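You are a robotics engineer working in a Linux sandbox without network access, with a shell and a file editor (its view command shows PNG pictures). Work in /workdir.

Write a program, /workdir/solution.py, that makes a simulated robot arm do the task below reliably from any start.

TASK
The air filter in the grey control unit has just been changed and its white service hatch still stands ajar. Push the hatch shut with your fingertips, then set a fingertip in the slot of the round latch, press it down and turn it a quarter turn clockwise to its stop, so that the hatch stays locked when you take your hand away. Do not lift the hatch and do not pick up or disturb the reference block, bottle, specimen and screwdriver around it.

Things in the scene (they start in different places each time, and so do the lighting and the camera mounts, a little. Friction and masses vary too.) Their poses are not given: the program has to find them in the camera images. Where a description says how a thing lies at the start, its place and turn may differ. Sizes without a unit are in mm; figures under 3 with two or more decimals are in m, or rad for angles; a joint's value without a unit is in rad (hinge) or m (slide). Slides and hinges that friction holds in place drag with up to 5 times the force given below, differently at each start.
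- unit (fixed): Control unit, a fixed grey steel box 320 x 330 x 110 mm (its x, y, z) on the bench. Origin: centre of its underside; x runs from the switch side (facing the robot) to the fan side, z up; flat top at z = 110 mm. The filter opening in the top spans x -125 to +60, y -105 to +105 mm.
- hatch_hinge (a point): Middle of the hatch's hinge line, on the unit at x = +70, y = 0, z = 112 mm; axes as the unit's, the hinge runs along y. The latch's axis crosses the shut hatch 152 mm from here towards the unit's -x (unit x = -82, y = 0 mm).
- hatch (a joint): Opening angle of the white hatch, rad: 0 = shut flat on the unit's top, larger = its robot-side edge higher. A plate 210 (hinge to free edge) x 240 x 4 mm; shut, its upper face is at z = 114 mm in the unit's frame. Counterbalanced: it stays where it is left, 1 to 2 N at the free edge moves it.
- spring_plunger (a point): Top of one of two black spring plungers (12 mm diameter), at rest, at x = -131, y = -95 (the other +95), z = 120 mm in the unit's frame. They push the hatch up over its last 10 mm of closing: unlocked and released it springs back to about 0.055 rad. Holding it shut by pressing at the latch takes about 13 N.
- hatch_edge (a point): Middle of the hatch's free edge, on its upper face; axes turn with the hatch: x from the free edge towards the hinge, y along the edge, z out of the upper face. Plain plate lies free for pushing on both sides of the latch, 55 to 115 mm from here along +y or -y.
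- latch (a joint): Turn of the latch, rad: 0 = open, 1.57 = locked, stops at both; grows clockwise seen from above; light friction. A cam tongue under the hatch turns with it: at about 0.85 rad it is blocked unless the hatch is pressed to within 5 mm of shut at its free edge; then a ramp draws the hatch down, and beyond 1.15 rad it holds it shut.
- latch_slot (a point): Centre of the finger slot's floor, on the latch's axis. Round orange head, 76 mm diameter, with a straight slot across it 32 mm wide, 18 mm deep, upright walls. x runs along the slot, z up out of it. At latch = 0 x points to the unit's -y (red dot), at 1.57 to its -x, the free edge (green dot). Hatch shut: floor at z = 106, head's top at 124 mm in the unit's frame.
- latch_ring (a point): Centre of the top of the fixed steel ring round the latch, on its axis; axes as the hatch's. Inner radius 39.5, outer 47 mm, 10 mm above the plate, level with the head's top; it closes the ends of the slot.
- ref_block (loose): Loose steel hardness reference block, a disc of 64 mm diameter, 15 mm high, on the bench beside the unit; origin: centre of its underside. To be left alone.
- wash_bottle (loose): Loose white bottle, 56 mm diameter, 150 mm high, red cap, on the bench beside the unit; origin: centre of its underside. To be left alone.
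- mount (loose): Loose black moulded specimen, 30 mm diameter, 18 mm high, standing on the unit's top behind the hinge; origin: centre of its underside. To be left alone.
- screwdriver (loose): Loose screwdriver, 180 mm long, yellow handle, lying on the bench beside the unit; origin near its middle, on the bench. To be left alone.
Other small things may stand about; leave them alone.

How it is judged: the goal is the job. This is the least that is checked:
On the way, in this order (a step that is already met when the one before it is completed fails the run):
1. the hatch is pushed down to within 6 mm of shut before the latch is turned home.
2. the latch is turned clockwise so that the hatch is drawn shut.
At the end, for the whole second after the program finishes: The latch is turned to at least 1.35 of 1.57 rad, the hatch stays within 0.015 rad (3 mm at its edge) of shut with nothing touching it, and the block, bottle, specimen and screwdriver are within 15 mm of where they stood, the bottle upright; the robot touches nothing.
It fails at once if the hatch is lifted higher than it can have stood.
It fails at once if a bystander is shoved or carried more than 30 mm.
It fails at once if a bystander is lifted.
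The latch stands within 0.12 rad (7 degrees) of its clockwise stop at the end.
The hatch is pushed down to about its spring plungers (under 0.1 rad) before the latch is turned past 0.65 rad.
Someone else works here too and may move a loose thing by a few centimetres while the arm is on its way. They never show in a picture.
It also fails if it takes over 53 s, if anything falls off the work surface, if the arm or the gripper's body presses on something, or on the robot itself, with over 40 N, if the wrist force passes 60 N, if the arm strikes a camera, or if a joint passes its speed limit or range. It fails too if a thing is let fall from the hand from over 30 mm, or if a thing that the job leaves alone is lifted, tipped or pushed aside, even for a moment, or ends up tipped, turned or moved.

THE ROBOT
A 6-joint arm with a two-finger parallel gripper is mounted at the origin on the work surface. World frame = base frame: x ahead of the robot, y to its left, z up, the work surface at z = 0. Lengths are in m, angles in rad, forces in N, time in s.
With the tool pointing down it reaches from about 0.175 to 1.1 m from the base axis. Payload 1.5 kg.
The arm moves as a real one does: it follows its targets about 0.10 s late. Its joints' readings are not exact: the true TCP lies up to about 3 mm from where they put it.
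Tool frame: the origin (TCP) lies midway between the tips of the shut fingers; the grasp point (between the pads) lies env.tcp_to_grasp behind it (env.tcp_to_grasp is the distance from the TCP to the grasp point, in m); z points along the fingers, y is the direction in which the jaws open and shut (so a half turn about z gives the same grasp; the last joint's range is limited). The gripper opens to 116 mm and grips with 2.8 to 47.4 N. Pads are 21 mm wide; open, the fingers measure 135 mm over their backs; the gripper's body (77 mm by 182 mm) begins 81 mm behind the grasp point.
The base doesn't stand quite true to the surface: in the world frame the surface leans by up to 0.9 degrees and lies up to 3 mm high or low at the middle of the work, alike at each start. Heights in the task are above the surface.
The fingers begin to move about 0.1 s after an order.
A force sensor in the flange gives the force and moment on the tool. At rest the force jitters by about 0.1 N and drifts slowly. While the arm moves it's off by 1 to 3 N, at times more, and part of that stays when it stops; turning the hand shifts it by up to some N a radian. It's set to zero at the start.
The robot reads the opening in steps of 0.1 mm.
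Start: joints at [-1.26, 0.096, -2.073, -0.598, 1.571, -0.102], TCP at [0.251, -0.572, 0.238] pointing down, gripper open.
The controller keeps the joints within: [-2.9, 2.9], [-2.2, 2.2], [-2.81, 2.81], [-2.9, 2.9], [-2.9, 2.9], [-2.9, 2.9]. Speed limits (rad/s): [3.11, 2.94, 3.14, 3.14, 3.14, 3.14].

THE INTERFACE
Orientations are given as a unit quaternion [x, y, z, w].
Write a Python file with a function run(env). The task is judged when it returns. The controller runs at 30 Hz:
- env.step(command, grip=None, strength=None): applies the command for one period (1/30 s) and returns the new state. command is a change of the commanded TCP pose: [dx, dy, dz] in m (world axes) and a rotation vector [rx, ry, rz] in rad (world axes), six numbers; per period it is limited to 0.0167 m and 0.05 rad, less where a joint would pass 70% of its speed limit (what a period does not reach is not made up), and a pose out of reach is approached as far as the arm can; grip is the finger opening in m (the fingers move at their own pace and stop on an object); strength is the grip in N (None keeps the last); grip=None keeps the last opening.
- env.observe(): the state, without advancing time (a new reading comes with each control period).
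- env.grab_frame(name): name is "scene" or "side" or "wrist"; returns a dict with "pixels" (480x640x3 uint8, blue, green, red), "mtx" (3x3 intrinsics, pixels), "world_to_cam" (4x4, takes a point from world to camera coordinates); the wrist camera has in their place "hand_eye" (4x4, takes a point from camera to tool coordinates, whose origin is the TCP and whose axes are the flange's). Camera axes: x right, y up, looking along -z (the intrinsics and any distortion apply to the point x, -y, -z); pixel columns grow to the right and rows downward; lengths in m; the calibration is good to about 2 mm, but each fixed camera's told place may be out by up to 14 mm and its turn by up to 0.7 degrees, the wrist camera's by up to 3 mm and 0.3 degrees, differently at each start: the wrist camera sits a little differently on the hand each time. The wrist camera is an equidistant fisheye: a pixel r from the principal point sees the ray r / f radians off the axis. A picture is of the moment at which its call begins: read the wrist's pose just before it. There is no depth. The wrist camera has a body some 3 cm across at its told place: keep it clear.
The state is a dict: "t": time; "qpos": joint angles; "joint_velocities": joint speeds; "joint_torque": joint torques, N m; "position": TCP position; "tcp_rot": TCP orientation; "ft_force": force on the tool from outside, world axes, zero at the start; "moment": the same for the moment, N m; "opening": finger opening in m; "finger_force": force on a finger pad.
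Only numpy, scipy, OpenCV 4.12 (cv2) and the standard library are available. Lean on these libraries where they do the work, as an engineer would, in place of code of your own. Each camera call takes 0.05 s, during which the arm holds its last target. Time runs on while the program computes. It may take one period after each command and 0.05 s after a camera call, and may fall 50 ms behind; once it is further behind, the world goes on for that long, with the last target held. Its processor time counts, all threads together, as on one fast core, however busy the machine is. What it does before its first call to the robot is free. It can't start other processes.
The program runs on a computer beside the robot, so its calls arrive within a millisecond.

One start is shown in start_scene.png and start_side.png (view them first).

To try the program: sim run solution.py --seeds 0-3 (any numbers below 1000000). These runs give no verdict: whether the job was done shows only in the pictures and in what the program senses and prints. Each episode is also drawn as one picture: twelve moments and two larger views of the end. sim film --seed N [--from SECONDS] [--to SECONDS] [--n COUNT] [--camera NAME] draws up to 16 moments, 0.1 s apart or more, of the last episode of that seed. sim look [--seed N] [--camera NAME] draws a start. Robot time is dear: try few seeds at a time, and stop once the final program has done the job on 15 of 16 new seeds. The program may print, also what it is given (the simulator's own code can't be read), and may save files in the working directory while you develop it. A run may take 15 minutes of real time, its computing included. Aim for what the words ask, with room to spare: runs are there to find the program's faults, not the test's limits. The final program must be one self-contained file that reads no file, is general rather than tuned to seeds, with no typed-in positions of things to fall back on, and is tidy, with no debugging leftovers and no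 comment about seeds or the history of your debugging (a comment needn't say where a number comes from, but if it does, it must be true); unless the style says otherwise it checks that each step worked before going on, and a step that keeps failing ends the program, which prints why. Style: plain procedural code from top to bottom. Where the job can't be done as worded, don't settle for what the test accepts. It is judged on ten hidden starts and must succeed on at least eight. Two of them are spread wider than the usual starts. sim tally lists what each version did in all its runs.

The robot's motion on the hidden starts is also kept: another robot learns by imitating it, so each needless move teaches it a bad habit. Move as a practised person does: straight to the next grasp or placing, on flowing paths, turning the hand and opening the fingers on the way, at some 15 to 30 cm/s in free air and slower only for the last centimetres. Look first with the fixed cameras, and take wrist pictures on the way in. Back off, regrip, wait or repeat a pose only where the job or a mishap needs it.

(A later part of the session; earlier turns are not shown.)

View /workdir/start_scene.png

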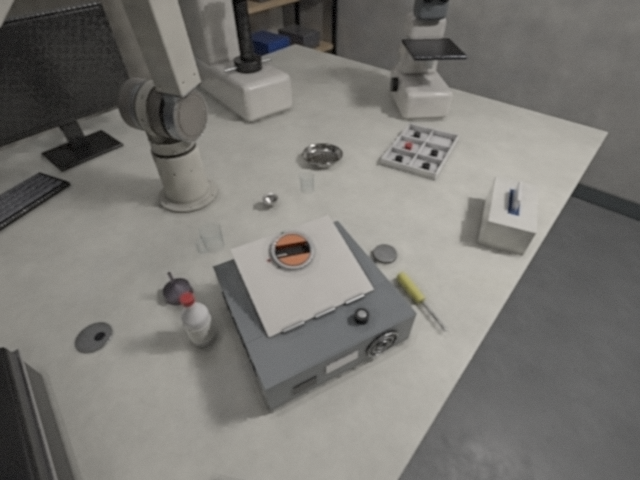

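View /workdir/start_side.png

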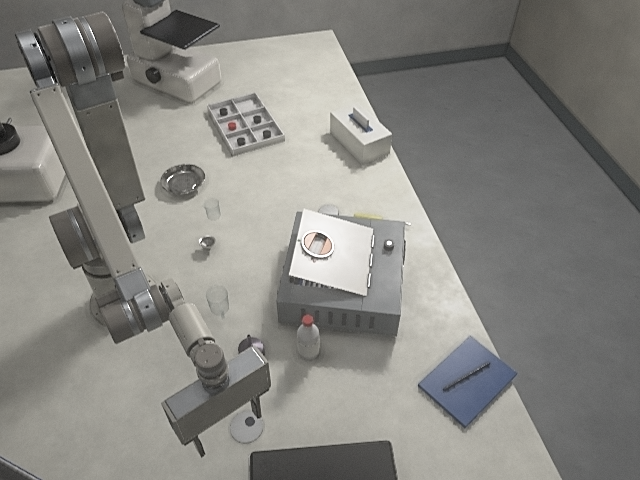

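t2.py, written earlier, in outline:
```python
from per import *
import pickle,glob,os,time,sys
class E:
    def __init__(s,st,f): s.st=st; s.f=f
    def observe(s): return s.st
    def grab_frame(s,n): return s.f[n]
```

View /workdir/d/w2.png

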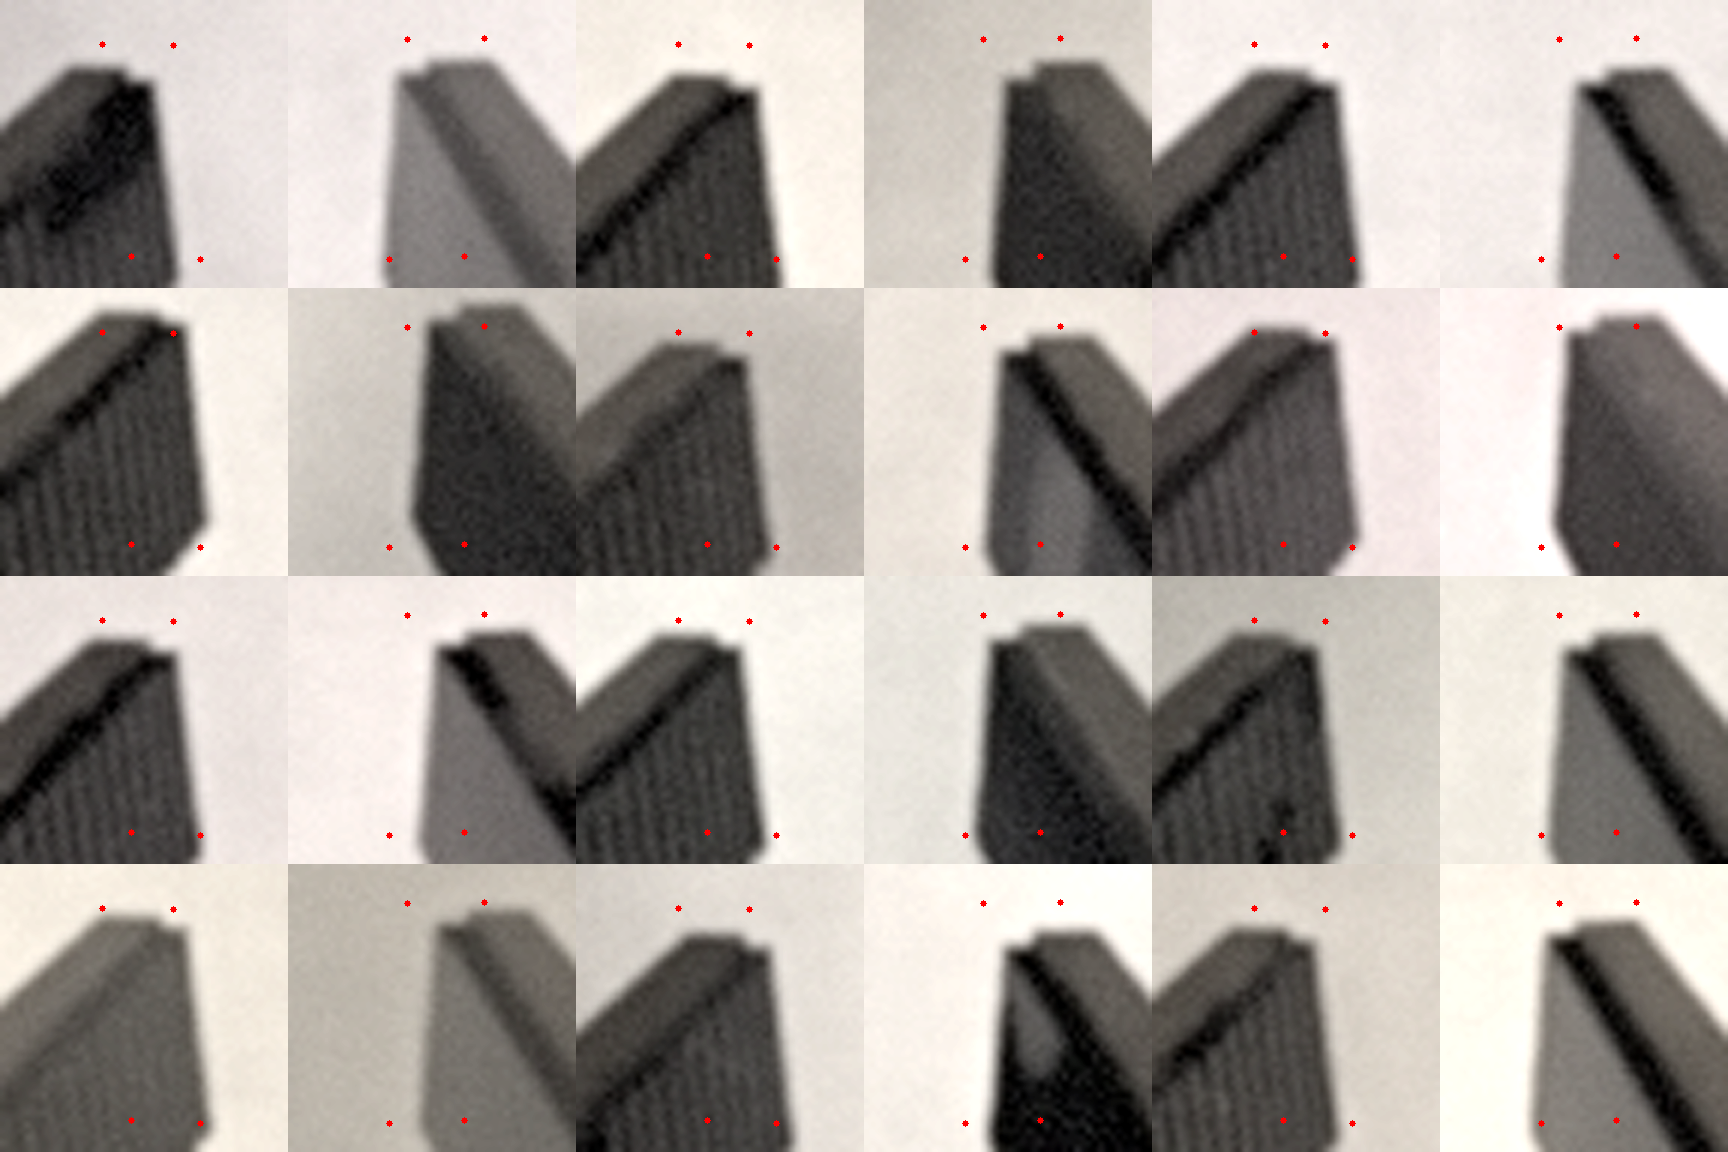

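```bash
cd /workdir; cp per.py exp.py; cat >> exp.py <<'E'

import pickle
def run(env):
    np.set_printoptions(precision=3,suppress=True,linewidth=170)
    pose=find_unit(env); head=frames(pose)[2][1]
    s=env.observe()
    R0=Rotation.from_quat(s['tcp_rot']).as_matrix()
    cmd=np.array([*s['position'],np.arctan2(R0[1,0],R0[0,0])]); vel=np.zeros(4)
    shots=[];log=[]; tag='a'; f0=np.zeros(3); m0=np.zeros(3)
    def step(d,grip=None):
        nonlocal cmd,s
        cmd=cmd+d; s=env.step([*d[:3],0,0,d[3]],grip=grip); log.append((tag,s,cmd.copy()))
        R=Rotation.from_quat(s['tcp_rot']).as_matrix()
        if tag!='a': print(tag,round(s['t'],2),'z %.1f %.1f'%(cmd[2]*1e3,s['position'][2]*1e3),'yaw %.3f %.3f'%(cmd[3]-pose[YAW],np.arctan2(R[1,0],R[0,0])-pose[YAW]),(s['ft_force']-f0).round(1),(s['moment']-m0).round(2),round(s['opening']*1e3,1))
    def move(goal,T,v1,grip=None):
        nonlocal vel
        n=int(T*30); sp=CubicHermiteSpline([0,n/30],[cmd,goal],[vel,v1])
        for i in range(1,n+1): step(sp(i/30)-cmd,grip)
        vel=np.array(v1,float)
    def look(p):
        v=take_view(env,'wrist'); shots.append(v); p=fit_wrist_view(v,p); print('fit',p,frames(p)[2][1]*1e3); return p
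    def arc(a):
        p=pose.copy(); p[HATCH]=a; (U,_),(H,h),_=frames(p)
        return np.r_[h+H@[-.1625,0,.002]+.0105*U[:,0],pose[YAW]], np.r_[-H[:,2],0]
    u=head[:2]-cmd[:2]; u/=np.linalg.norm(u)
    move(np.r_[head+[*(-.03*u),.11],pose[YAW]-.05],2.7,[*(.12*u),-.12,.2]); pose=look(pose)
    g,t=arc(pose[HATCH]+.05); move(g,.9,t*.07); f0=s['ft_force'];m0=s['moment']; tag='b'
    g,t=arc(.06); move(g,(pose[HATCH]-.01)*.16/.065,t*.02); tag='c'
    while s['ft_force'][2]-f0[2]<27 and cmd[2]>g[2]-.02: step(np.array([0,0,-.0004,0]))
    for i in range(5): step(np.zeros(4))
    vel*=0; pose[HATCH]=0; pose=look(pose); zc=s['position'][2]; tag='a'
    pose[HATCH]=.03; head=frames(pose)[2][1]
    move(np.r_[head[:2],zc+.028,pose[YAW]-pose[LATCH]],.6,[0,0,0,0]); pose[HATCH]=.055; look(pose)
    move(cmd,.7,vel,grip=.042); f0=s['ft_force'];m0=s['moment']; tag='d'
    move(np.r_[head[:2],zc+.003,cmd[3]],.6,[0,0,-.015,0])
    while s['ft_force'][2]-f0[2]<17 and cmd[2]>zc-.015: step(np.array([0,0,-.0004,0]))
    tag='e'; w=0
    while cmd[3]>pose[YAW]-2.0 and abs(s['moment'][2]-m0[2])<.9:
        w=min(w+.003,.03) if cmd[3]>pose[YAW]-1.4 else max(w-.003,.01)
        step(np.array([0,0,np.clip((s['ft_force'][2]-f0[2]-18)*1e-5,-.0003,.0003),-w]))
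    for i in range(5): step(np.zeros(4))
    shots.append(take_view(env,'wrist'))
    vel*=0; tag='f'; move(cmd+[0,0,0,.1],.3,vel); tag='a'; move(cmd+[0,0,.09,0],.9,vel); pose[HATCH]=0
    shots.append(take_view(env,'wrist'))
    pickle.dump((pose,shots,log),open(f'/workdir/d/e.pkl','wb'))
    look(pose)
E
sim run exp.py --seeds 3; python3 - <<'E'
from t2 import *
pose,shots,log=pickle.load(open('d/e.pkl','rb')); ims=[draw(v) for v in shots]; ims+=[ims[0]*0]*6
cv2.imwrite('d/w.png',np.vstack([np.hstack(ims[:3]),np.hstack(ims[3:6])]))
E
```

View /workdir/d/w.png

```text
seed 3: ran (15.1 s)
  peaks (forces smoothed over 0.04 s; joint_speed as a share of its limit): {'wrist_N': 46.46, 'joint_speed': 0.29}
  printed:
    fit [ 0.558 -0.164  0.003  0.02   0.493  0.106  0.008 -0.007] [ 498.352 -166.285  197.455]
    b 3.78 z 198.6 205.0 yaw 0.000 0.002 [ 0.2 -1.8  0.5] [-0.01 -0.02 -0.02] 116.1
    b 3.82 z 196.4 202.7 yaw 0.000 0.002 [ 0.7 -0.7  0.5] [ 0.02 -0.01 -0.  ] 116.1
    b 3.85 z 194.2 200.6 yaw 0.000 0.003 [-0.9 -1.  -0.4] [ 0.03  0.   -0.01] 116.1
    b 3.88 z 191.9 198.6 yaw 0.000 0.004 [ 0.1 -0.6  0.1] [ 0.01 -0.02 -0.01] 116.1
    b 3.92 z 189.6 196.6 yaw 0.000 0.004 [ 0.4 -0.1  0.1] [0.04 0.01 0.01] 116.1
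    b 3.95 z 187.1 194.6 yaw 0.000 0.004 [ 0.3 -0.2  0.1] [ 0.02 -0.02  0.  ] 116.1
    b 3.98 z 184.7 192.5 yaw 0.000 0.003 [-0.2 -1.4  0.3] [-0.01  0.02  0.  ] 116.1
    b 4.02 z 182.2 190.5 yaw 0.000 0.003 [ 1.  -1.7  1. ] [-0.07 -0.02 -0.  ] 116.1
    b 4.05 z 179.6 188.2 yaw 0.000 0.003 [-0.4 -0.9  1.6] [ 0.12 -0.05 -0.02] 116.1
    b 4.08 z 177.1 185.7 yaw 0.000 0.002 [-1.  -0.4  1.4] [ 0.1   0.   -0.01] 116.1
    b 4.12 z 174.5 183.1 yaw 0.000 0.002 [ 0.4 -1.   1.1] [ 0.16 -0.02 -0.02] 116.1
    b 4.15 z 171.9 180.4 yaw 0.000 0.001 [ 0.2 -0.8  0.3] [ 0.2   0.02 -0.02] 116.1
    b 4.18 z 169.3 177.6 yaw 0.000 0.001 [ 0.4 -0.1 -0.3] [0.21 0.04 0.  ] 116.1
    b 4.22 z 166.7 174.9 yaw 0.000 0.001 [ 0.8 -0.5  1.1] [ 0.2   0.04 -0.01] 116.1
    b 4.25 z 164.1 172.1 yaw 0.000 0.001 [-0.  -0.4  0.8] [0.19 0.04 0.  ] 116.1
    b 4.28 z 161.5 169.4 yaw 0.000 0.000 [-0.6 -0.4  1.2] [0.2  0.03 0.01] 116.1
    b 4.32 z 159.0 166.7 yaw 0.000 0.000 [-0.4 -0.4  0.6] [ 0.21  0.09 -0.  ] 116.1
    b 4.35 z 156.5 164.1 yaw 0.000 0.000 [-1.  -1.1  0.6] [0.19 0.05 0.03] 116.1
    b 4.38 z 154.0 161.5 yaw 0.000 -0.000 [-1.2 -1.2  1. ] [0.19 0.07 0.01] 116.1
    b 4.42 z 151.6 158.9 yaw 0.000 -0.000 [-0.6  0.2  1.1] [ 0.22  0.06 -0.01] 116.1
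    b 4.45 z 149.2 156.4 yaw 0.000 -0.000 [-0.8 -0.3  1.6] [ 0.24  0.05 -0.  ] 116.1
    b 4.48 z 146.9 153.9 yaw 0.000 -0.000 [0.  0.1 1.5] [ 0.22 -0.01 -0.02] 116.1
    b 4.52 z 144.7 151.6 yaw 0.000 -0.000 [-0.4  0.1  0.6] [ 0.23 -0.04 -0.01] 116.1
    b 4.55 z 142.6 149.2 yaw 0.000 -0.000 [0.4 0.  0.8] [ 0.19 -0.09 -0.03] 116.1
    b 4.58 z 140.5 147.0 yaw 0.000 -0.000 [ 0.4 -0.6  1.3] [ 0.17 -0.12 -0.04] 116.1
    b 4.62 z 138.6 144.9 yaw 0.000 -0.000 [ 0.8 -0.1  0.4] [ 0.16 -0.16 -0.04] 116.1
    b 4.65 z 136.7 142.8 yaw 0.000 -0.000 [0.1 0.1 0.5] [ 0.13 -0.14 -0.05] 116.1
    b 4.68 z 135.0 140.8 yaw 0.000 -0.000 [ 0.5 -1.   0.2] [ 0.07 -0.16 -0.07] 116.1
    b 4.72 z 133.4 138.8 yaw 0.000 -0.000 [ 0.2 -0.3  0.6] [ 0.05 -0.15 -0.04] 116.1
    b 4.75 z 131.9 137.0 yaw 0.000 -0.000 [ 1.  -1.   0.2] [ 0.04 -0.15 -0.04] 116.1
    b 4.78 z 130.5 135.3 yaw 0.000 -0.000 [ 0.5 -1.6  0.6] [ 0.03 -0.16 -0.06] 116.1
    b 4.82 z 129.3 133.7 yaw 0.000 -0.000 [0.1 0.1 1. ] [ 0.05 -0.14 -0.04] 116.1
    b 4.85 z 128.2 132.2 yaw 0.000 -0.000 [ 0.2 -0.4  0.1] [ 0.03 -0.14 -0.03] 116.1
    b 4.88 z 127.3 130.8 yaw 0.000 -0.000 [ 0.2 -0.9  0.5] [ 0.02 -0.14 -0.06] 116.1
    b 4.92 z 126.5 129.6 yaw 0.000 -0.000 [ 0.1 -1.4 -0.2] [ 0.02 -0.14 -0.05] 116.1
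    c 4.95 z 126.1 128.6 yaw 0.000 -0.000 [-0.5 -1.3  0.1] [ 0.01 -0.12 -0.01] 116.1
    c 4.98 z 125.7 127.7 yaw 0.000 -0.000 [-0.5 -1.  -0.7] [ 0.   -0.09 -0.02] 116.1
    c 5.02 z 125.3 127.0 yaw 0.000 -0.000 [ 0.3 -1.4 -0.2] [-0.02 -0.11 -0.04] 116.1
    c 5.05 z 124.9 126.5 yaw 0.000 -0.000 [ 0.7 -1.5 -0.2] [-0.03 -0.05 -0.03] 116.1
    c 5.08 z 124.5 126.1 yaw 0.000 0.000 [ 0.5 -1.7  0.4] [0.02 0.03 0.02] 116.1
    c 5.12 z 124.1 125.8 yaw 0.000 0.000 [ 0.2 -1.3  0.6] [0.04 0.12 0.03] 116.1
    c 5.15 z 123.7 125.5 yaw 0.000 0.000 [-0.2 -1.1  0.2] [0.06 0.13 0.02] 116.1
    c 5.18 z 123.3 125.2 yaw 0.000 0.000 [-0.3 -0.7 -0.2] [0.08 0.12 0.03] 116.1
    c 5.22 z 122.9 124.9 yaw 0.000 0.000 [-0.7 -0.6 -0.1] [0.09 0.11 0.03] 116.1
    c 5.25 z 122.5 124.5 yaw 0.000 0.000 [-0.6 -0.4  0.2] [0.08 0.12 0.02] 116.1
    c 5.28 z 122.1 124.2 yaw 0.000 0.000 [-0.3 -0.5 -0.3] [0.1  0.12 0.04] 116.1
    c 5.32 z 121.7 123.8 yaw 0.000 0.000 [-0.5 -0.9  1. ] [0.09 0.11 0.03] 116.1
    c 5.35 z 121.3 123.3 yaw 0.000 0.000 [-0.2 -0.5  0.2] [0.07 0.13 0.03] 116.1
    c 5.38 z 120.9 122.9 yaw 0.000 0.000 [-0.3 -1.2  0.5] [0.08 0.14 0.03] 116.1
    c 5.42 z 120.5 122.5 yaw 0.000 0.000 [-2.7 -0.6  3.8] [0.37 0.61 0.16] 116.1
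    c 5.45 z 120.1 122.1 yaw 0.000 0.000 [-2.3 -0.6  4.4] [0.4  0.66 0.17] 116.1
    c 5.48 z 119.7 121.7 yaw 0.000 0.000 [-3.1 -0.9  4.7] [0.39 0.75 0.21] 116.1
    c 5.52 z 119.3 121.3 yaw 0.000 0.000 [-3.4 -0.   4.7] [0.45 0.86 0.22] 116.1
    c 5.55 z 118.9 120.9 yaw 0.000 0.000 [-3.5 -0.6  5.2] [0.49 0.92 0.26] 116.1
    c 5.58 z 118.5 120.5 yaw 0.000 0.000 [-3.9 -0.2  5.9] [0.51 1.   0.27] 116.1
    c 5.62 z 118.1 120.1 yaw 0.000 0.000 [-4.2 -0.5  5.9] [0.54 1.09 0.29] 116.1
    c 5.65 z 117.7 119.7 yaw 0.000 0.001 [-4.1 -0.2  6.7] [0.58 1.11 0.3 ] 116.1
    c 5.68 z 117.3 119.3 yaw 0.000 0.001 [-5.2 -0.3  7.5] [0.66 1.23 0.33] 116.1
    c 5.72 z 116.9 119.0 yaw 0.000 0.001 [-5.1  0.1  8.3] [0.69 1.3  0.36] 116.1
    c 5.75 z 116.5 118.6 yaw 0.000 0.001 [-5.3 -0.   8.9] [0.73 1.37 0.36] 116.1
    c 5.78 z 116.1 118.2 yaw 0.000 0.001 [-5.6 -0.4  9. ] [0.78 1.45 0.4 ] 116.1
    c 5.82 z 115.7 117.8 yaw 0.000 0.001 [-5.7 -0.2  9.8] [0.82 1.53 0.45] 116.1
    c 5.85 z 115.3 117.4 yaw 0.000 0.001 [-6.8 -0.   9.7] [0.86 1.6  0.45] 116.1
    c 5.88 z 114.9 117.0 yaw 0.000 0.001 [-7.5  0.5  9.9] [0.89 1.7  0.46] 116.1
    c 5.92 z 114.5 116.6 yaw 0.000 0.001 [-8.5  0.1 10.4] [0.96 1.79 0.5 ] 116.1
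    c 5.95 z 114.1 116.3 yaw 0.000 0.001 [-8.2  0.  11.4] [1.02 1.88 0.52] 116.1
    c 5.98 z 113.7 115.9 yaw 0.000 0.002 [-9.   0.6 12.7] [1.07 1.95 0.58] 116.1
    c 6.02 z 113.3 115.5 yaw 0.000 0.002 [-9.5  1.  12.8] [1.16 2.02 0.6 ] 116.1
    c 6.05 z 112.9 115.2 yaw 0.000 0.002 [-10.1   1.   14. ] [1.23 2.11 0.63] 116.1
    c 6.08 z 112.5 114.8 yaw 0.000 0.002 [-10.4   1.3  13.9] [1.31 2.18 0.67] 116.1
    c 6.12 z 112.1 114.5 yaw 0.000 0.002 [-13.    1.8  19.2] [1.72 2.74 0.83] 116.1
    c 6.15 z 111.7 114.2 yaw 0.000 0.003 [-16.1   3.   24. ] [2.25 3.39 1.  ] 116.1
    c 6.18 z 111.3 113.9 yaw 0.000 0.004 [-18.4   3.5  28.8] [2.71 3.97 1.17] 116.1
    c 6.22 z 111.3 113.7 yaw 0.000 0.004 [-21.9   4.   32.9] [3.16 4.54 1.35] 116.1
    c 6.25 z 111.3 113.5 yaw 0.000 0.005 [-23.6   4.3  36.4] [3.48 4.95 1.49] 116.1
    c 6.28 z 111.3 113.4 yaw 0.000 0.005 [-24.1   4.9  38.1] [3.69 5.21 1.54] 116.1
    c 6.32 z 111.3 113.4 yaw 0.000 0.005 [-24.8   5.2  38.7] [3.77 5.3  1.56] 116.1
    c 6.35 z 111.3 113.4 yaw 0.000 0.005 [-24.7   5.4  38.4] [3.77 5.28 1.56] 116.1
    fit [ 0.559 -0.164  0.003  0.021 -0.014  0.1    0.005 -0.005] [ 475.949 -166.36   124.66 ]
    fit [ 0.559 -0.164  0.003  0.022  0.051  0.105  0.006 -0.009] [ 476.682 -166.476  134.075]
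    d 7.78 z 141.2 142.2 yaw -0.100 -0.101 [ 0.1 -0.1 -0.1] [-0.01  0.02 -0.01] 43.3
    d 7.82 z 140.6 142.2 yaw -0.100 -0.101 [0.  0.  0.2] [ 0.    0.01 -0.01] 42.6
    d 7.85 z 139.7 142.2 yaw -0.100 -0.101 [-0.   0.1 -0. ] [-0.    0.02  0.  ] 42.3
    d 7.88 z 138.5 142.2 yaw -0.100 -0.101 [-0.2 -0.1  0.3] [-0.    0.03 -0.01] 42.2
    d 7.92 z 137.1 142.2 yaw -0.100 -0.101 [-0.3 -0.1 -0. ] [-0.01  0.01 -0.01] 42.0
    d 7.95 z 135.5 142.0 yaw -0.100 -0.101 [-0.4  0.2  0.4] [-0.01  0.02  0.02] 42.0
    d 7.98 z 133.8 141.7 yaw -0.100 -0.101 [-1.   0.4  0.1] [ 0.    0.03 -0.  ] 42.0
    d 8.02 z 131.9 141.1 yaw -0.100 -0.101 [-0.8 -0.1  1.1] [-0.01  0.01 -0.01] 42.0
    d 8.05 z 130.0 140.2 yaw -0.100 -0.101 [-0.2 -0.3  0.9] [-0.03  0.01 -0.  ] 42.0
    d 8.08 z 128.0 138.8 yaw -0.100 -0.101 [-0.3 -0.1  0.6] [ 0.    0.02 -0.02] 42.0
    d 8.12 z 126.1 137.1 yaw -0.100 -0.101 [-0.5 -0.8  0.9] [-0.02  0.04 -0.02] 42.0
    d 8.15 z 124.2 135.1 yaw -0.100 -0.101 [ 0.1 -0.   0.2] [-0.01 -0.   -0.  ] 42.0
    d 8.18 z 122.4 132.8 yaw -0.100 -0.101 [-0.1 -1.   0.4] [-0.01  0.01 -0.02] 42.0
    d 8.22 z 120.7 130.2 yaw -0.100 -0.101 [-0.7  0.1 -0.1] [-0.02  0.03  0.01] 42.0
    d 8.25 z 119.2 127.5 yaw -0.100 -0.101 [-0.3  0.5  0.2] [ 0.01 -0.   -0.02] 42.0
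    d 8.28 z 118.0 124.9 yaw -0.100 -0.101 [-0.4  0.6  0.6] [ 0.    0.02 -0.02] 42.0
    d 8.32 z 117.0 122.5 yaw -0.100 -0.101 [-0.5 -0.8  0.6] [-0.01  0.02 -0.03] 42.0
    d 8.35 z 116.4 120.4 yaw -0.100 -0.101 [ 0.2 -0.1  0.3] [ 0.01  0.02 -0.  ] 42.0
    d 8.38 z 116.0 118.7 yaw -0.100 -0.101 [-0.4 -0.5  0.6] [-0.    0.01 -0.01] 42.0
    d 8.42 z 115.6 117.5 yaw -0.100 -0.101 [-0.5 -0.7 -0.5] [ 0.01  0.   -0.01] 42.0
    d 8.45 z 115.2 116.6 yaw -0.100 -0.101 [-0.8 -0.1 -0.2] [-0.01  0.02 -0.01] 42.0
    d 8.48 z 114.8 116.2 yaw -0.100 -0.101 [-0.7  0.2 -0.1] [-0.    0.03  0.  ] 42.0
    d 8.52 z 114.4 115.9 yaw -0.100 -0.101 [-0.4  0.3 -0.2] [ 0.    0.04 -0.01] 42.0
    d 8.55 z 114.0 115.8 yaw -0.100 -0.101 [-0.6 -0.2 -0.3] [0.01 0.02 0.  ] 42.0
    d 8.58 z 113.6 115.7 yaw -0.100 -0.101 [-0.2  0.4 -0.2] [ 0.   -0.   -0.01] 42.0
    d 8.62 z 113.2 115.5 yaw -0.100 -0.101 [-0.7  0.7 -0.3] [-0.    0.02 -0.02] 42.0
    d 8.65 z 112.8 115.2 yaw -0.100 -0.101 [-0.1  0.4  0.2] [-0.    0.02 -0.  ] 42.0
    d 8.68 z 112.4 114.9 yaw -0.100 -0.101 [-0.5  0.8  0.7] [ 0.02  0.03 -0.01] 42.0
    d 8.72 z 112.0 114.5 yaw -0.100 -0.101 [-1.3  0.8  1.4] [ 0.05  0.1  -0.01] 42.0
    d 8.75 z 111.6 114.1 yaw -0.100 -0.101 [-2.4  1.5  3.7] [0.21 0.44 0.01] 42.0
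    d 8.78 z 111.2 113.8 yaw -0.100 -0.101 [-2.6  1.1  4.5] [0.12 0.48 0.03] 42.0
    d 8.82 z 110.8 113.3 yaw -0.100 -0.101 [-2.3  0.8  4.5] [0.17 0.52 0.  ] 42.0
    d 8.85 z 110.4 112.9 yaw -0.100 -0.101 [-2.6  0.8  5.2] [0.17 0.52 0.02] 42.0
    d 8.88 z 110.0 112.5 yaw -0.100 -0.101 [-3.   0.6  5.7] [0.21 0.6  0.01] 42.0
    d 8.92 z 109.6 112.1 yaw -0.100 -0.101 [-3.2  1.1  6.3] [0.24 0.61 0.04] 42.0
    d 8.95 z 109.2 111.7 yaw -0.100 -0.101 [-3.2  1.3  7. ] [0.31 0.67 0.02] 42.0
    d 8.98 z 108.8 111.3 yaw -0.100 -0.101 [-2.6  1.   7.2] [0.34 0.73 0.05] 42.0
    d 9.02 z 108.4 110.9 yaw -0.100 -0.101 [-3.3  1.4  7.7] [0.41 0.79 0.03] 42.0
    d 9.05 z 108.0 110.6 yaw -0.100 -0.101 [-4.1  2.1  7.7] [0.45 0.87 0.04] 42.0
    d 9.08 z 107.6 110.2 yaw -0.100 -0.101 [-4.1  2.4  8.6] [0.49 0.93 0.04] 42.0
    d 9.12 z 107.2 109.8 yaw -0.100 -0.101 [-4.2  1.5  9.1] [0.49 0.99 0.06] 42.0
    d 9.15 z 106.8 109.4 yaw -0.100 -0.101 [-5.2  1.1  9.9] [0.5  1.08 0.08] 42.0
    d 9.18 z 106.4 109.1 yaw -0.100 -0.101 [-5.1  1.4  9.9] [0.56 1.07 0.08] 42.0
    d 9.22 z 106.0 108.7 yaw -0.100 -0.101 [-5.8  1.7 10.8] [0.57 1.07 0.07] 42.0
    d 9.25 z 105.6 108.4 yaw -0.100 -0.101 [-6.2  1.7 11.7] [0.66 1.18 0.09] 42.0
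    d 9.28 z 105.2 108.1 yaw -0.100 -0.101 [-6.   1.7 12. ] [0.69 1.19 0.06] 42.0
    d 9.32 z 104.8 107.7 yaw -0.100 -0.101 [-6.2  2.1 12.2] [0.78 1.14 0.1 ] 42.0
    d 9.35 z 104.4 107.4 yaw -0.100 -0.101 [-6.7  2.2 12.8] [0.75 1.17 0.09] 42.0
    d 9.38 z 104.0 107.2 yaw -0.100 -0.101 [-6.3  2.1 12.9] [0.79 1.16 0.08] 42.0
    d 9.42 z 103.6 106.9 yaw -0.100 -0.101 [-6.3  2.2 13.7] [0.84 1.13 0.08] 42.0
    d 9.45 z 103.2 106.6 yaw -0.100 -0.101 [-6.5  2.1 14.6] [0.9  1.15 0.09] 42.0
    d 9.48 z 102.8 106.3 yaw -0.100 -0.101 [-6.9  2.5 15.9] [0.96 1.26 0.08] 42.0
    d 9.52 z 102.4 106.0 yaw -0.100 -0.101 [-10.6   4.5  21.5] [1.4  2.1  0.09] 42.0
    e 9.55 z 102.4 105.7 yaw -0.103 -0.101 [-13.6   5.8  26.5] [1.7 2.7 0.1] 42.0
    e 9.58 z 102.5 105.5 yaw -0.109 -0.101 [-15.5   7.   29.8] [1.93 3.15 0.11] 42.0
    e 9.62 z 102.6 105.4 yaw -0.118 -0.104 [-16.6   7.   31.7] [2.02 3.36 0.11] 42.0
    e 9.65 z 102.7 105.4 yaw -0.130 -0.108 [-16.8   7.   31. ] [1.99 3.38 0.11] 42.0
    e 9.68 z 102.9 105.4 yaw -0.145 -0.115 [-17.1   7.   31.7] [1.97 3.45 0.11] 42.0
    e 9.72 z 103.0 105.3 yaw -0.163 -0.125 [-17.3   6.3  32.2] [1.88 3.55 0.13] 42.0
    e 9.75 z 103.1 105.3 yaw -0.184 -0.138 [-17.5   6.   32.3] [1.82 3.68 0.13] 42.0
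    e 9.78 z 103.3 105.3 yaw -0.208 -0.154 [-18.9   6.1  31.8] [1.75 3.83 0.14] 42.0
    e 9.82 z 103.4 105.3 yaw -0.235 -0.172 [-16.6   4.5  30.4] [1.42 3.45 0.12] 42.0
    e 9.85 z 103.5 105.4 yaw -0.265 -0.194 [-17.3   3.2  30.5] [1.28 3.48 0.13] 42.0
    e 9.88 z 103.7 105.4 yaw -0.295 -0.218 [-16.6   1.9  31.2] [1.04 3.4  0.12] 42.0
    e 9.92 z 103.8 105.4 yaw -0.325 -0.245 [-15.7   1.   29.8] [0.75 3.07 0.13] 42.0
    e 9.95 z 103.9 105.4 yaw -0.355 -0.273 [-14.9   0.   30.3] [0.58 3.04 0.12] 42.0
    e 9.98 z 104.0 105.4 yaw -0.385 -0.302 [-14.2  -1.2  28.8] [0.48 2.85 0.11] 41.9
    e 10.02 z 104.1 105.5 yaw -0.415 -0.332 [-13.6  -0.4  28.7] [0.3  2.65 0.11] 41.9
    e 10.05 z 104.3 105.5 yaw -0.445 -0.362 [-14.3  -1.2  28.7] [0.26 2.72 0.11] 41.9
    e 10.08 z 104.4 105.5 yaw -0.475 -0.391 [-13.5  -2.2  28.5] [0.09 2.59 0.11] 41.9
    e 10.12 z 104.5 105.5 yaw -0.505 -0.421 [-13.8  -3.2  29.1] [-0.05  2.56  0.12] 41.9
    e 10.15 z 104.6 105.5 yaw -0.535 -0.451 [-13.4  -3.6  29.5] [-0.03  2.52  0.13] 41.9
    e 10.18 z 104.7 105.5 yaw -0.565 -0.481 [-14.3  -3.3  29.9] [-0.07  2.72  0.12] 41.9
    e 10.22 z 104.8 105.5 yaw -0.595 -0.511 [-15.4  -3.8  30.5] [-0.08  2.91  0.13] 41.9
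    e 10.25 z 104.9 105.5 yaw -0.625 -0.541 [-15.6  -4.7  30.7] [-0.17  2.94  0.15] 41.9
    e 10.28 z 105.1 105.5 yaw -0.655 -0.571 [-16.6  -4.5  32.4] [-0.15  3.14  0.12] 41.9
    e 10.32 z 105.2 105.5 yaw -0.685 -0.601 [-16.9  -4.3  30. ] [-0.24  3.16  0.13] 41.9
    e 10.35 z 105.3 105.6 yaw -0.715 -0.631 [-16.1  -4.5  27.7] [-0.39  3.06  0.14] 41.9
    e 10.38 z 105.4 105.7 yaw -0.745 -0.661 [-16.4  -3.8  25.8] [-0.41  3.15  0.11] 41.9
    e 10.42 z 105.5 105.8 yaw -0.775 -0.691 [-17.3  -4.6  24.6] [-0.49  3.12  0.1 ] 41.9
    e 10.45 z 105.6 105.9 yaw -0.805 -0.721 [-16.7  -4.3  24.2] [-0.52  3.1   0.11] 41.9
    e 10.48 z 105.6 105.9 yaw -0.835 -0.751 [-16.8  -4.9  22.9] [-0.61  3.15  0.13] 41.9
    e 10.52 z 105.7 106.0 yaw -0.865 -0.781 [-17.3  -4.4  23.9] [-0.61  3.35  0.12] 41.8
    e 10.55 z 105.7 105.9 yaw -0.895 -0.811 [-17.5  -4.6  24.5] [-0.67  3.43  0.15] 41.8
    e 10.58 z 105.8 106.0 yaw -0.925 -0.841 [-17.8  -4.3  24.6] [-0.65  3.6   0.14] 41.8
    e 10.62 z 105.9 106.0 yaw -0.955 -0.871 [-19.1  -6.   24.7] [-0.68  3.73  0.13] 41.8
    e 10.65 z 105.9 106.0 yaw -0.985 -0.901 [-20.3  -4.8  23.7] [-0.69  3.87  0.13] 41.8
    e 10.68 z 106.0 106.0 yaw -1.015 -0.931 [-20.3  -5.3  24.4] [-0.68  3.98  0.15] 41.8
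    e 10.72 z 106.1 106.0 yaw -1.045 -0.961 [-20.   -5.1  24.8] [-0.71  4.1   0.14] 41.8
    e 10.75 z 106.1 106.0 yaw -1.075 -0.991 [-20.6  -4.9  25. ] [-0.69  4.21  0.15] 41.8
    e 10.78 z 106.2 106.0 yaw -1.105 -1.021 [-22.5  -4.5  25.7] [-0.7   4.36  0.15] 41.8
    e 10.82 z 106.3 106.0 yaw -1.135 -1.051 [-22.7  -4.2  26.5] [-0.68  4.49  0.13] 41.8
    e 10.85 z 106.4 106.0 yaw -1.165 -1.081 [-22.5  -4.   26.1] [-0.68  4.6   0.14] 41.8
    e 10.88 z 106.4 106.0 yaw -1.195 -1.111 [-23.9  -4.4  26. ] [-0.66  4.72  0.17] 41.8
    e 10.92 z 106.5 106.0 yaw -1.225 -1.141 [-24.7  -5.   26.4] [-0.65  4.83  0.14] 41.8
    e 10.95 z 106.6 106.0 yaw -1.255 -1.171 [-24.6  -3.8  25.2] [-0.59  4.94  0.15] 41.8
    e 10.98 z 106.7 106.0 yaw -1.285 -1.201 [-24.6  -4.5  26.1] [-0.6   5.02  0.12] 41.8
    e 11.02 z 106.8 106.0 yaw -1.315 -1.231 [-24.9  -4.2  26.3] [-0.58  5.1   0.15] 41.8
    e 11.05 z 106.8 106.0 yaw -1.345 -1.261 [-26.3  -3.6  26.8] [-0.54  5.21  0.14] 41.8
    e 11.08 z 106.9 106.0 yaw -1.375 -1.291 [-24.6  -2.9  25.8] [-0.52  5.02  0.16] 41.8
    e 11.12 z 107.0 106.0 yaw -1.405 -1.321 [-24.5  -3.3  26. ] [-0.52  5.02  0.15] 41.8
    e 11.15 z 107.1 106.0 yaw -1.432 -1.351 [-24.9  -4.3  25.4] [-0.51  5.06  0.13] 41.8
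    e 11.18 z 107.2 106.0 yaw -1.456 -1.380 [-24.   -2.2  26.2] [-0.46  4.91  0.14] 41.8
    e 11.22 z 107.2 106.0 yaw -1.477 -1.408 [-24.9  -3.8  26. ] [-0.45  4.96  0.14] 41.8
    e 11.25 z 107.3 106.0 yaw -1.495 -1.434 [-25.2  -2.1  24.7] [-0.38  4.95  0.12] 41.8
    e 11.28 z 107.4 106.0 yaw -1.510 -1.456 [-24.5  -3.1  23.8] [-0.36  4.9   0.15] 41.8
    e 11.32 z 107.4 106.0 yaw -1.522 -1.477 [-24.1  -2.4  23.3] [-0.24  4.71  0.13] 41.8
    e 11.35 z 107.5 106.0 yaw -1.532 -1.494 [-23.7  -1.2  23.7] [-0.19  4.73  0.11] 41.8
    e 11.38 z 107.6 106.0 yaw -1.542 -1.509 [-22.8  -1.3  23.6] [-0.12  4.54  0.12] 41.8
    e 11.42 z 107.6 106.1 yaw -1.552 -1.521 [-22.7  -1.5  23. ] [-0.08  4.57  0.14] 41.8
    e 11.45 z 107.7 106.1 yaw -1.562 -1.533 [-21.1   1.1  21.8] [0.27 4.14 0.16] 41.8
    e 11.48 z 107.7 106.1 yaw -1.572 -1.543 [-20.2   2.   20.7] [0.59 3.86 0.17] 41.8
    e 11.52 z 107.7 106.2 yaw -1.582 -1.554 [-17.6   2.9  20. ] [0.74 3.53 0.2 ] 41.8
    e 11.55 z 107.7 106.2 yaw -1.592 -1.564 [-15.9   2.9  19.6] [0.85 3.17 0.2 ] 41.8
    e 11.58 z 107.8 106.2 yaw -1.602 -1.574 [-15.1   4.1  19. ] [1.01 2.88 0.23] 41.8
    e 11.62 z 107.8 106.2 yaw -1.612 -1.584 [-13.3   4.6  18.5] [1.19 2.65 0.23] 41.8
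    e 11.65 z 107.8 106.2 yaw -1.622 -1.594 [-11.9   5.4  17.9] [1.32 2.38 0.25] 41.8
    e 11.68 z 107.8 106.3 yaw -1.632 -1.604 [-11.3   6.   16.9] [1.47 2.13 0.27] 41.9
    e 11.72 z 107.8 106.3 yaw -1.642 -1.614 [-10.5   7.1  16.8] [1.63 1.91 0.28] 41.9
    e 11.75 z 107.8 106.3 yaw -1.652 -1.624 [-8.7  7.2 16.2] [1.73 1.66 0.29] 41.9
    e 11.78 z 107.7 106.3 yaw -1.662 -1.634 [-8.6  7.4 16.4] [1.88 1.46 0.32] 41.9
    e 11.82 z 107.7 106.3 yaw -1.672 -1.644 [-7.1  8.1 15.4] [1.98 1.24 0.32] 41.9
    e 11.85 z 107.7 106.3 yaw -1.682 -1.654 [-5.5  9.  15.3] [2.07 1.03 0.31] 41.9
    e 11.88 z 107.7 106.3 yaw -1.692 -1.664 [-4.2  9.4 15.6] [2.16 0.79 0.32] 41.9
    e 11.92 z 107.6 106.3 yaw -1.702 -1.674 [-3.2 10.1 15.1] [2.24 0.63 0.33] 41.9
    e 11.95 z 107.6 106.3 yaw -1.712 -1.684 [-2.1 10.3 14.7] [2.27 0.45 0.35] 41.9
    e 11.98 z 107.6 106.4 yaw -1.722 -1.694 [-1.6 10.5 14.3] [2.31 0.26 0.34] 41.9
    e 12.02 z 107.5 106.4 yaw -1.732 -1.703 [-1.7 10.4 14.4] [2.35 0.09 0.36] 41.9
    e 12.05 z 107.5 106.4 yaw -1.742 -1.713 [-1.3 10.  14.4] [2.41 0.01 0.35] 41.9
    e 12.08 z 107.5 106.4 yaw -1.752 -1.723 [-0.2 10.5 14.4] [ 2.43 -0.16  0.37] 41.9
    e 12.12 z 107.4 106.4 yaw -1.762 -1.733 [ 0.4 11.  14.8] [ 2.48 -0.25  0.36] 41.9
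    e 12.15 z 107.4 106.4 yaw -1.772 -1.743 [ 0.6 10.7 14.3] [ 2.41 -0.34  0.36] 41.9
    e 12.18 z 107.4 106.4 yaw -1.782 -1.753 [ 0.1  8.6 14.9] [ 2.02 -0.25  0.46] 42.0
    e 12.22 z 107.3 106.4 yaw -1.792 -1.762 [-1.9  5.1 14.6] [1.29 0.03 0.62] 42.0
    e 12.25 z 107.3 106.4 yaw -1.802 -1.772 [-1.4  3.3 14.8] [0.96 0.14 0.68] 42.0
    e 12.28 z 107.3 106.4 yaw -1.812 -1.781 [-1.8  3.6 15.3] [0.94 0.17 0.99] 42.0
    e 12.32 z 107.3 106.4 yaw -1.812 -1.789 [-2.4  3.5 14.9] [0.94 0.26 1.41] 42.0
    e 12.35 z 107.3 106.4 yaw -1.812 -1.795 [-2.4  3.7 15.4] [0.95 0.31 1.77] 42.2
    e 12.38 z 107.3 106.4 yaw -1.812 -1.799 [-2.7  3.5 15.9] [0.98 0.35 1.96] 42.2
    e 12.42 z 107.3 106.4 yaw -1.812 -1.801 [-2.6  3.4 15.8] [0.95 0.33 2.08] 42.2
    e 12.45 z 107.3 106.4 yaw -1.812 -1.802 [-2.9  3.2 15.9] [0.95 0.37 2.16] 42.2
    f 12.53 z 107.3 106.4 yaw -1.809 -1.804 [-3.3  3.9 15.6] [0.98 0.38 2.22] 42.2
    f 12.57 z 107.3 106.4 yaw -1.800 -1.804 [-3.2  3.7 15.9] [0.98 0.37 2.23] 42.2
    f 12.6 z 107.3 106.4 yaw -1.786 -1.803 [-3.1  3.6 16. ] [0.98 0.37 2.14] 42.2
    f 12.63 z 107.3 106.4 yaw -1.771 -1.798 [-2.6  3.3 15.2] [0.89 0.31 1.75] 42.2
    f 12.67 z 107.3 106.4 yaw -1.754 -1.790 [-2.6  2.8 15. ] [0.79 0.25 1.26] 42.2
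    f 12.7 z 107.3 106.4 yaw -1.738 -1.780 [-2.   2.8 14.3] [0.69 0.05 0.64] 42.0
    f 12.73 z 107.3 106.5 yaw -1.725 -1.768 [-0.2  1.9 14. ] [ 0.45 -0.15  0.04] 42.0
    f 12.77 z 107.3 106.5 yaw -1.716 -1.754 [-0.1 -0.1 15. ] [ 0.09 -0.27 -0.1 ] 42.0
    f 12.8 z 107.3 106.5 yaw -1.712 -1.741 [ 0.1  0.1 15. ] [ 0.07 -0.37 -0.1 ] 42.0
    fit [ 0.559 -0.163  0.003  0.02   0.006  1.544  0.002 -0.011] [ 475.524 -165.219  127.064]
seed 3 drawn, picture: /workdir/pics/film_17_3.png
1 run
```

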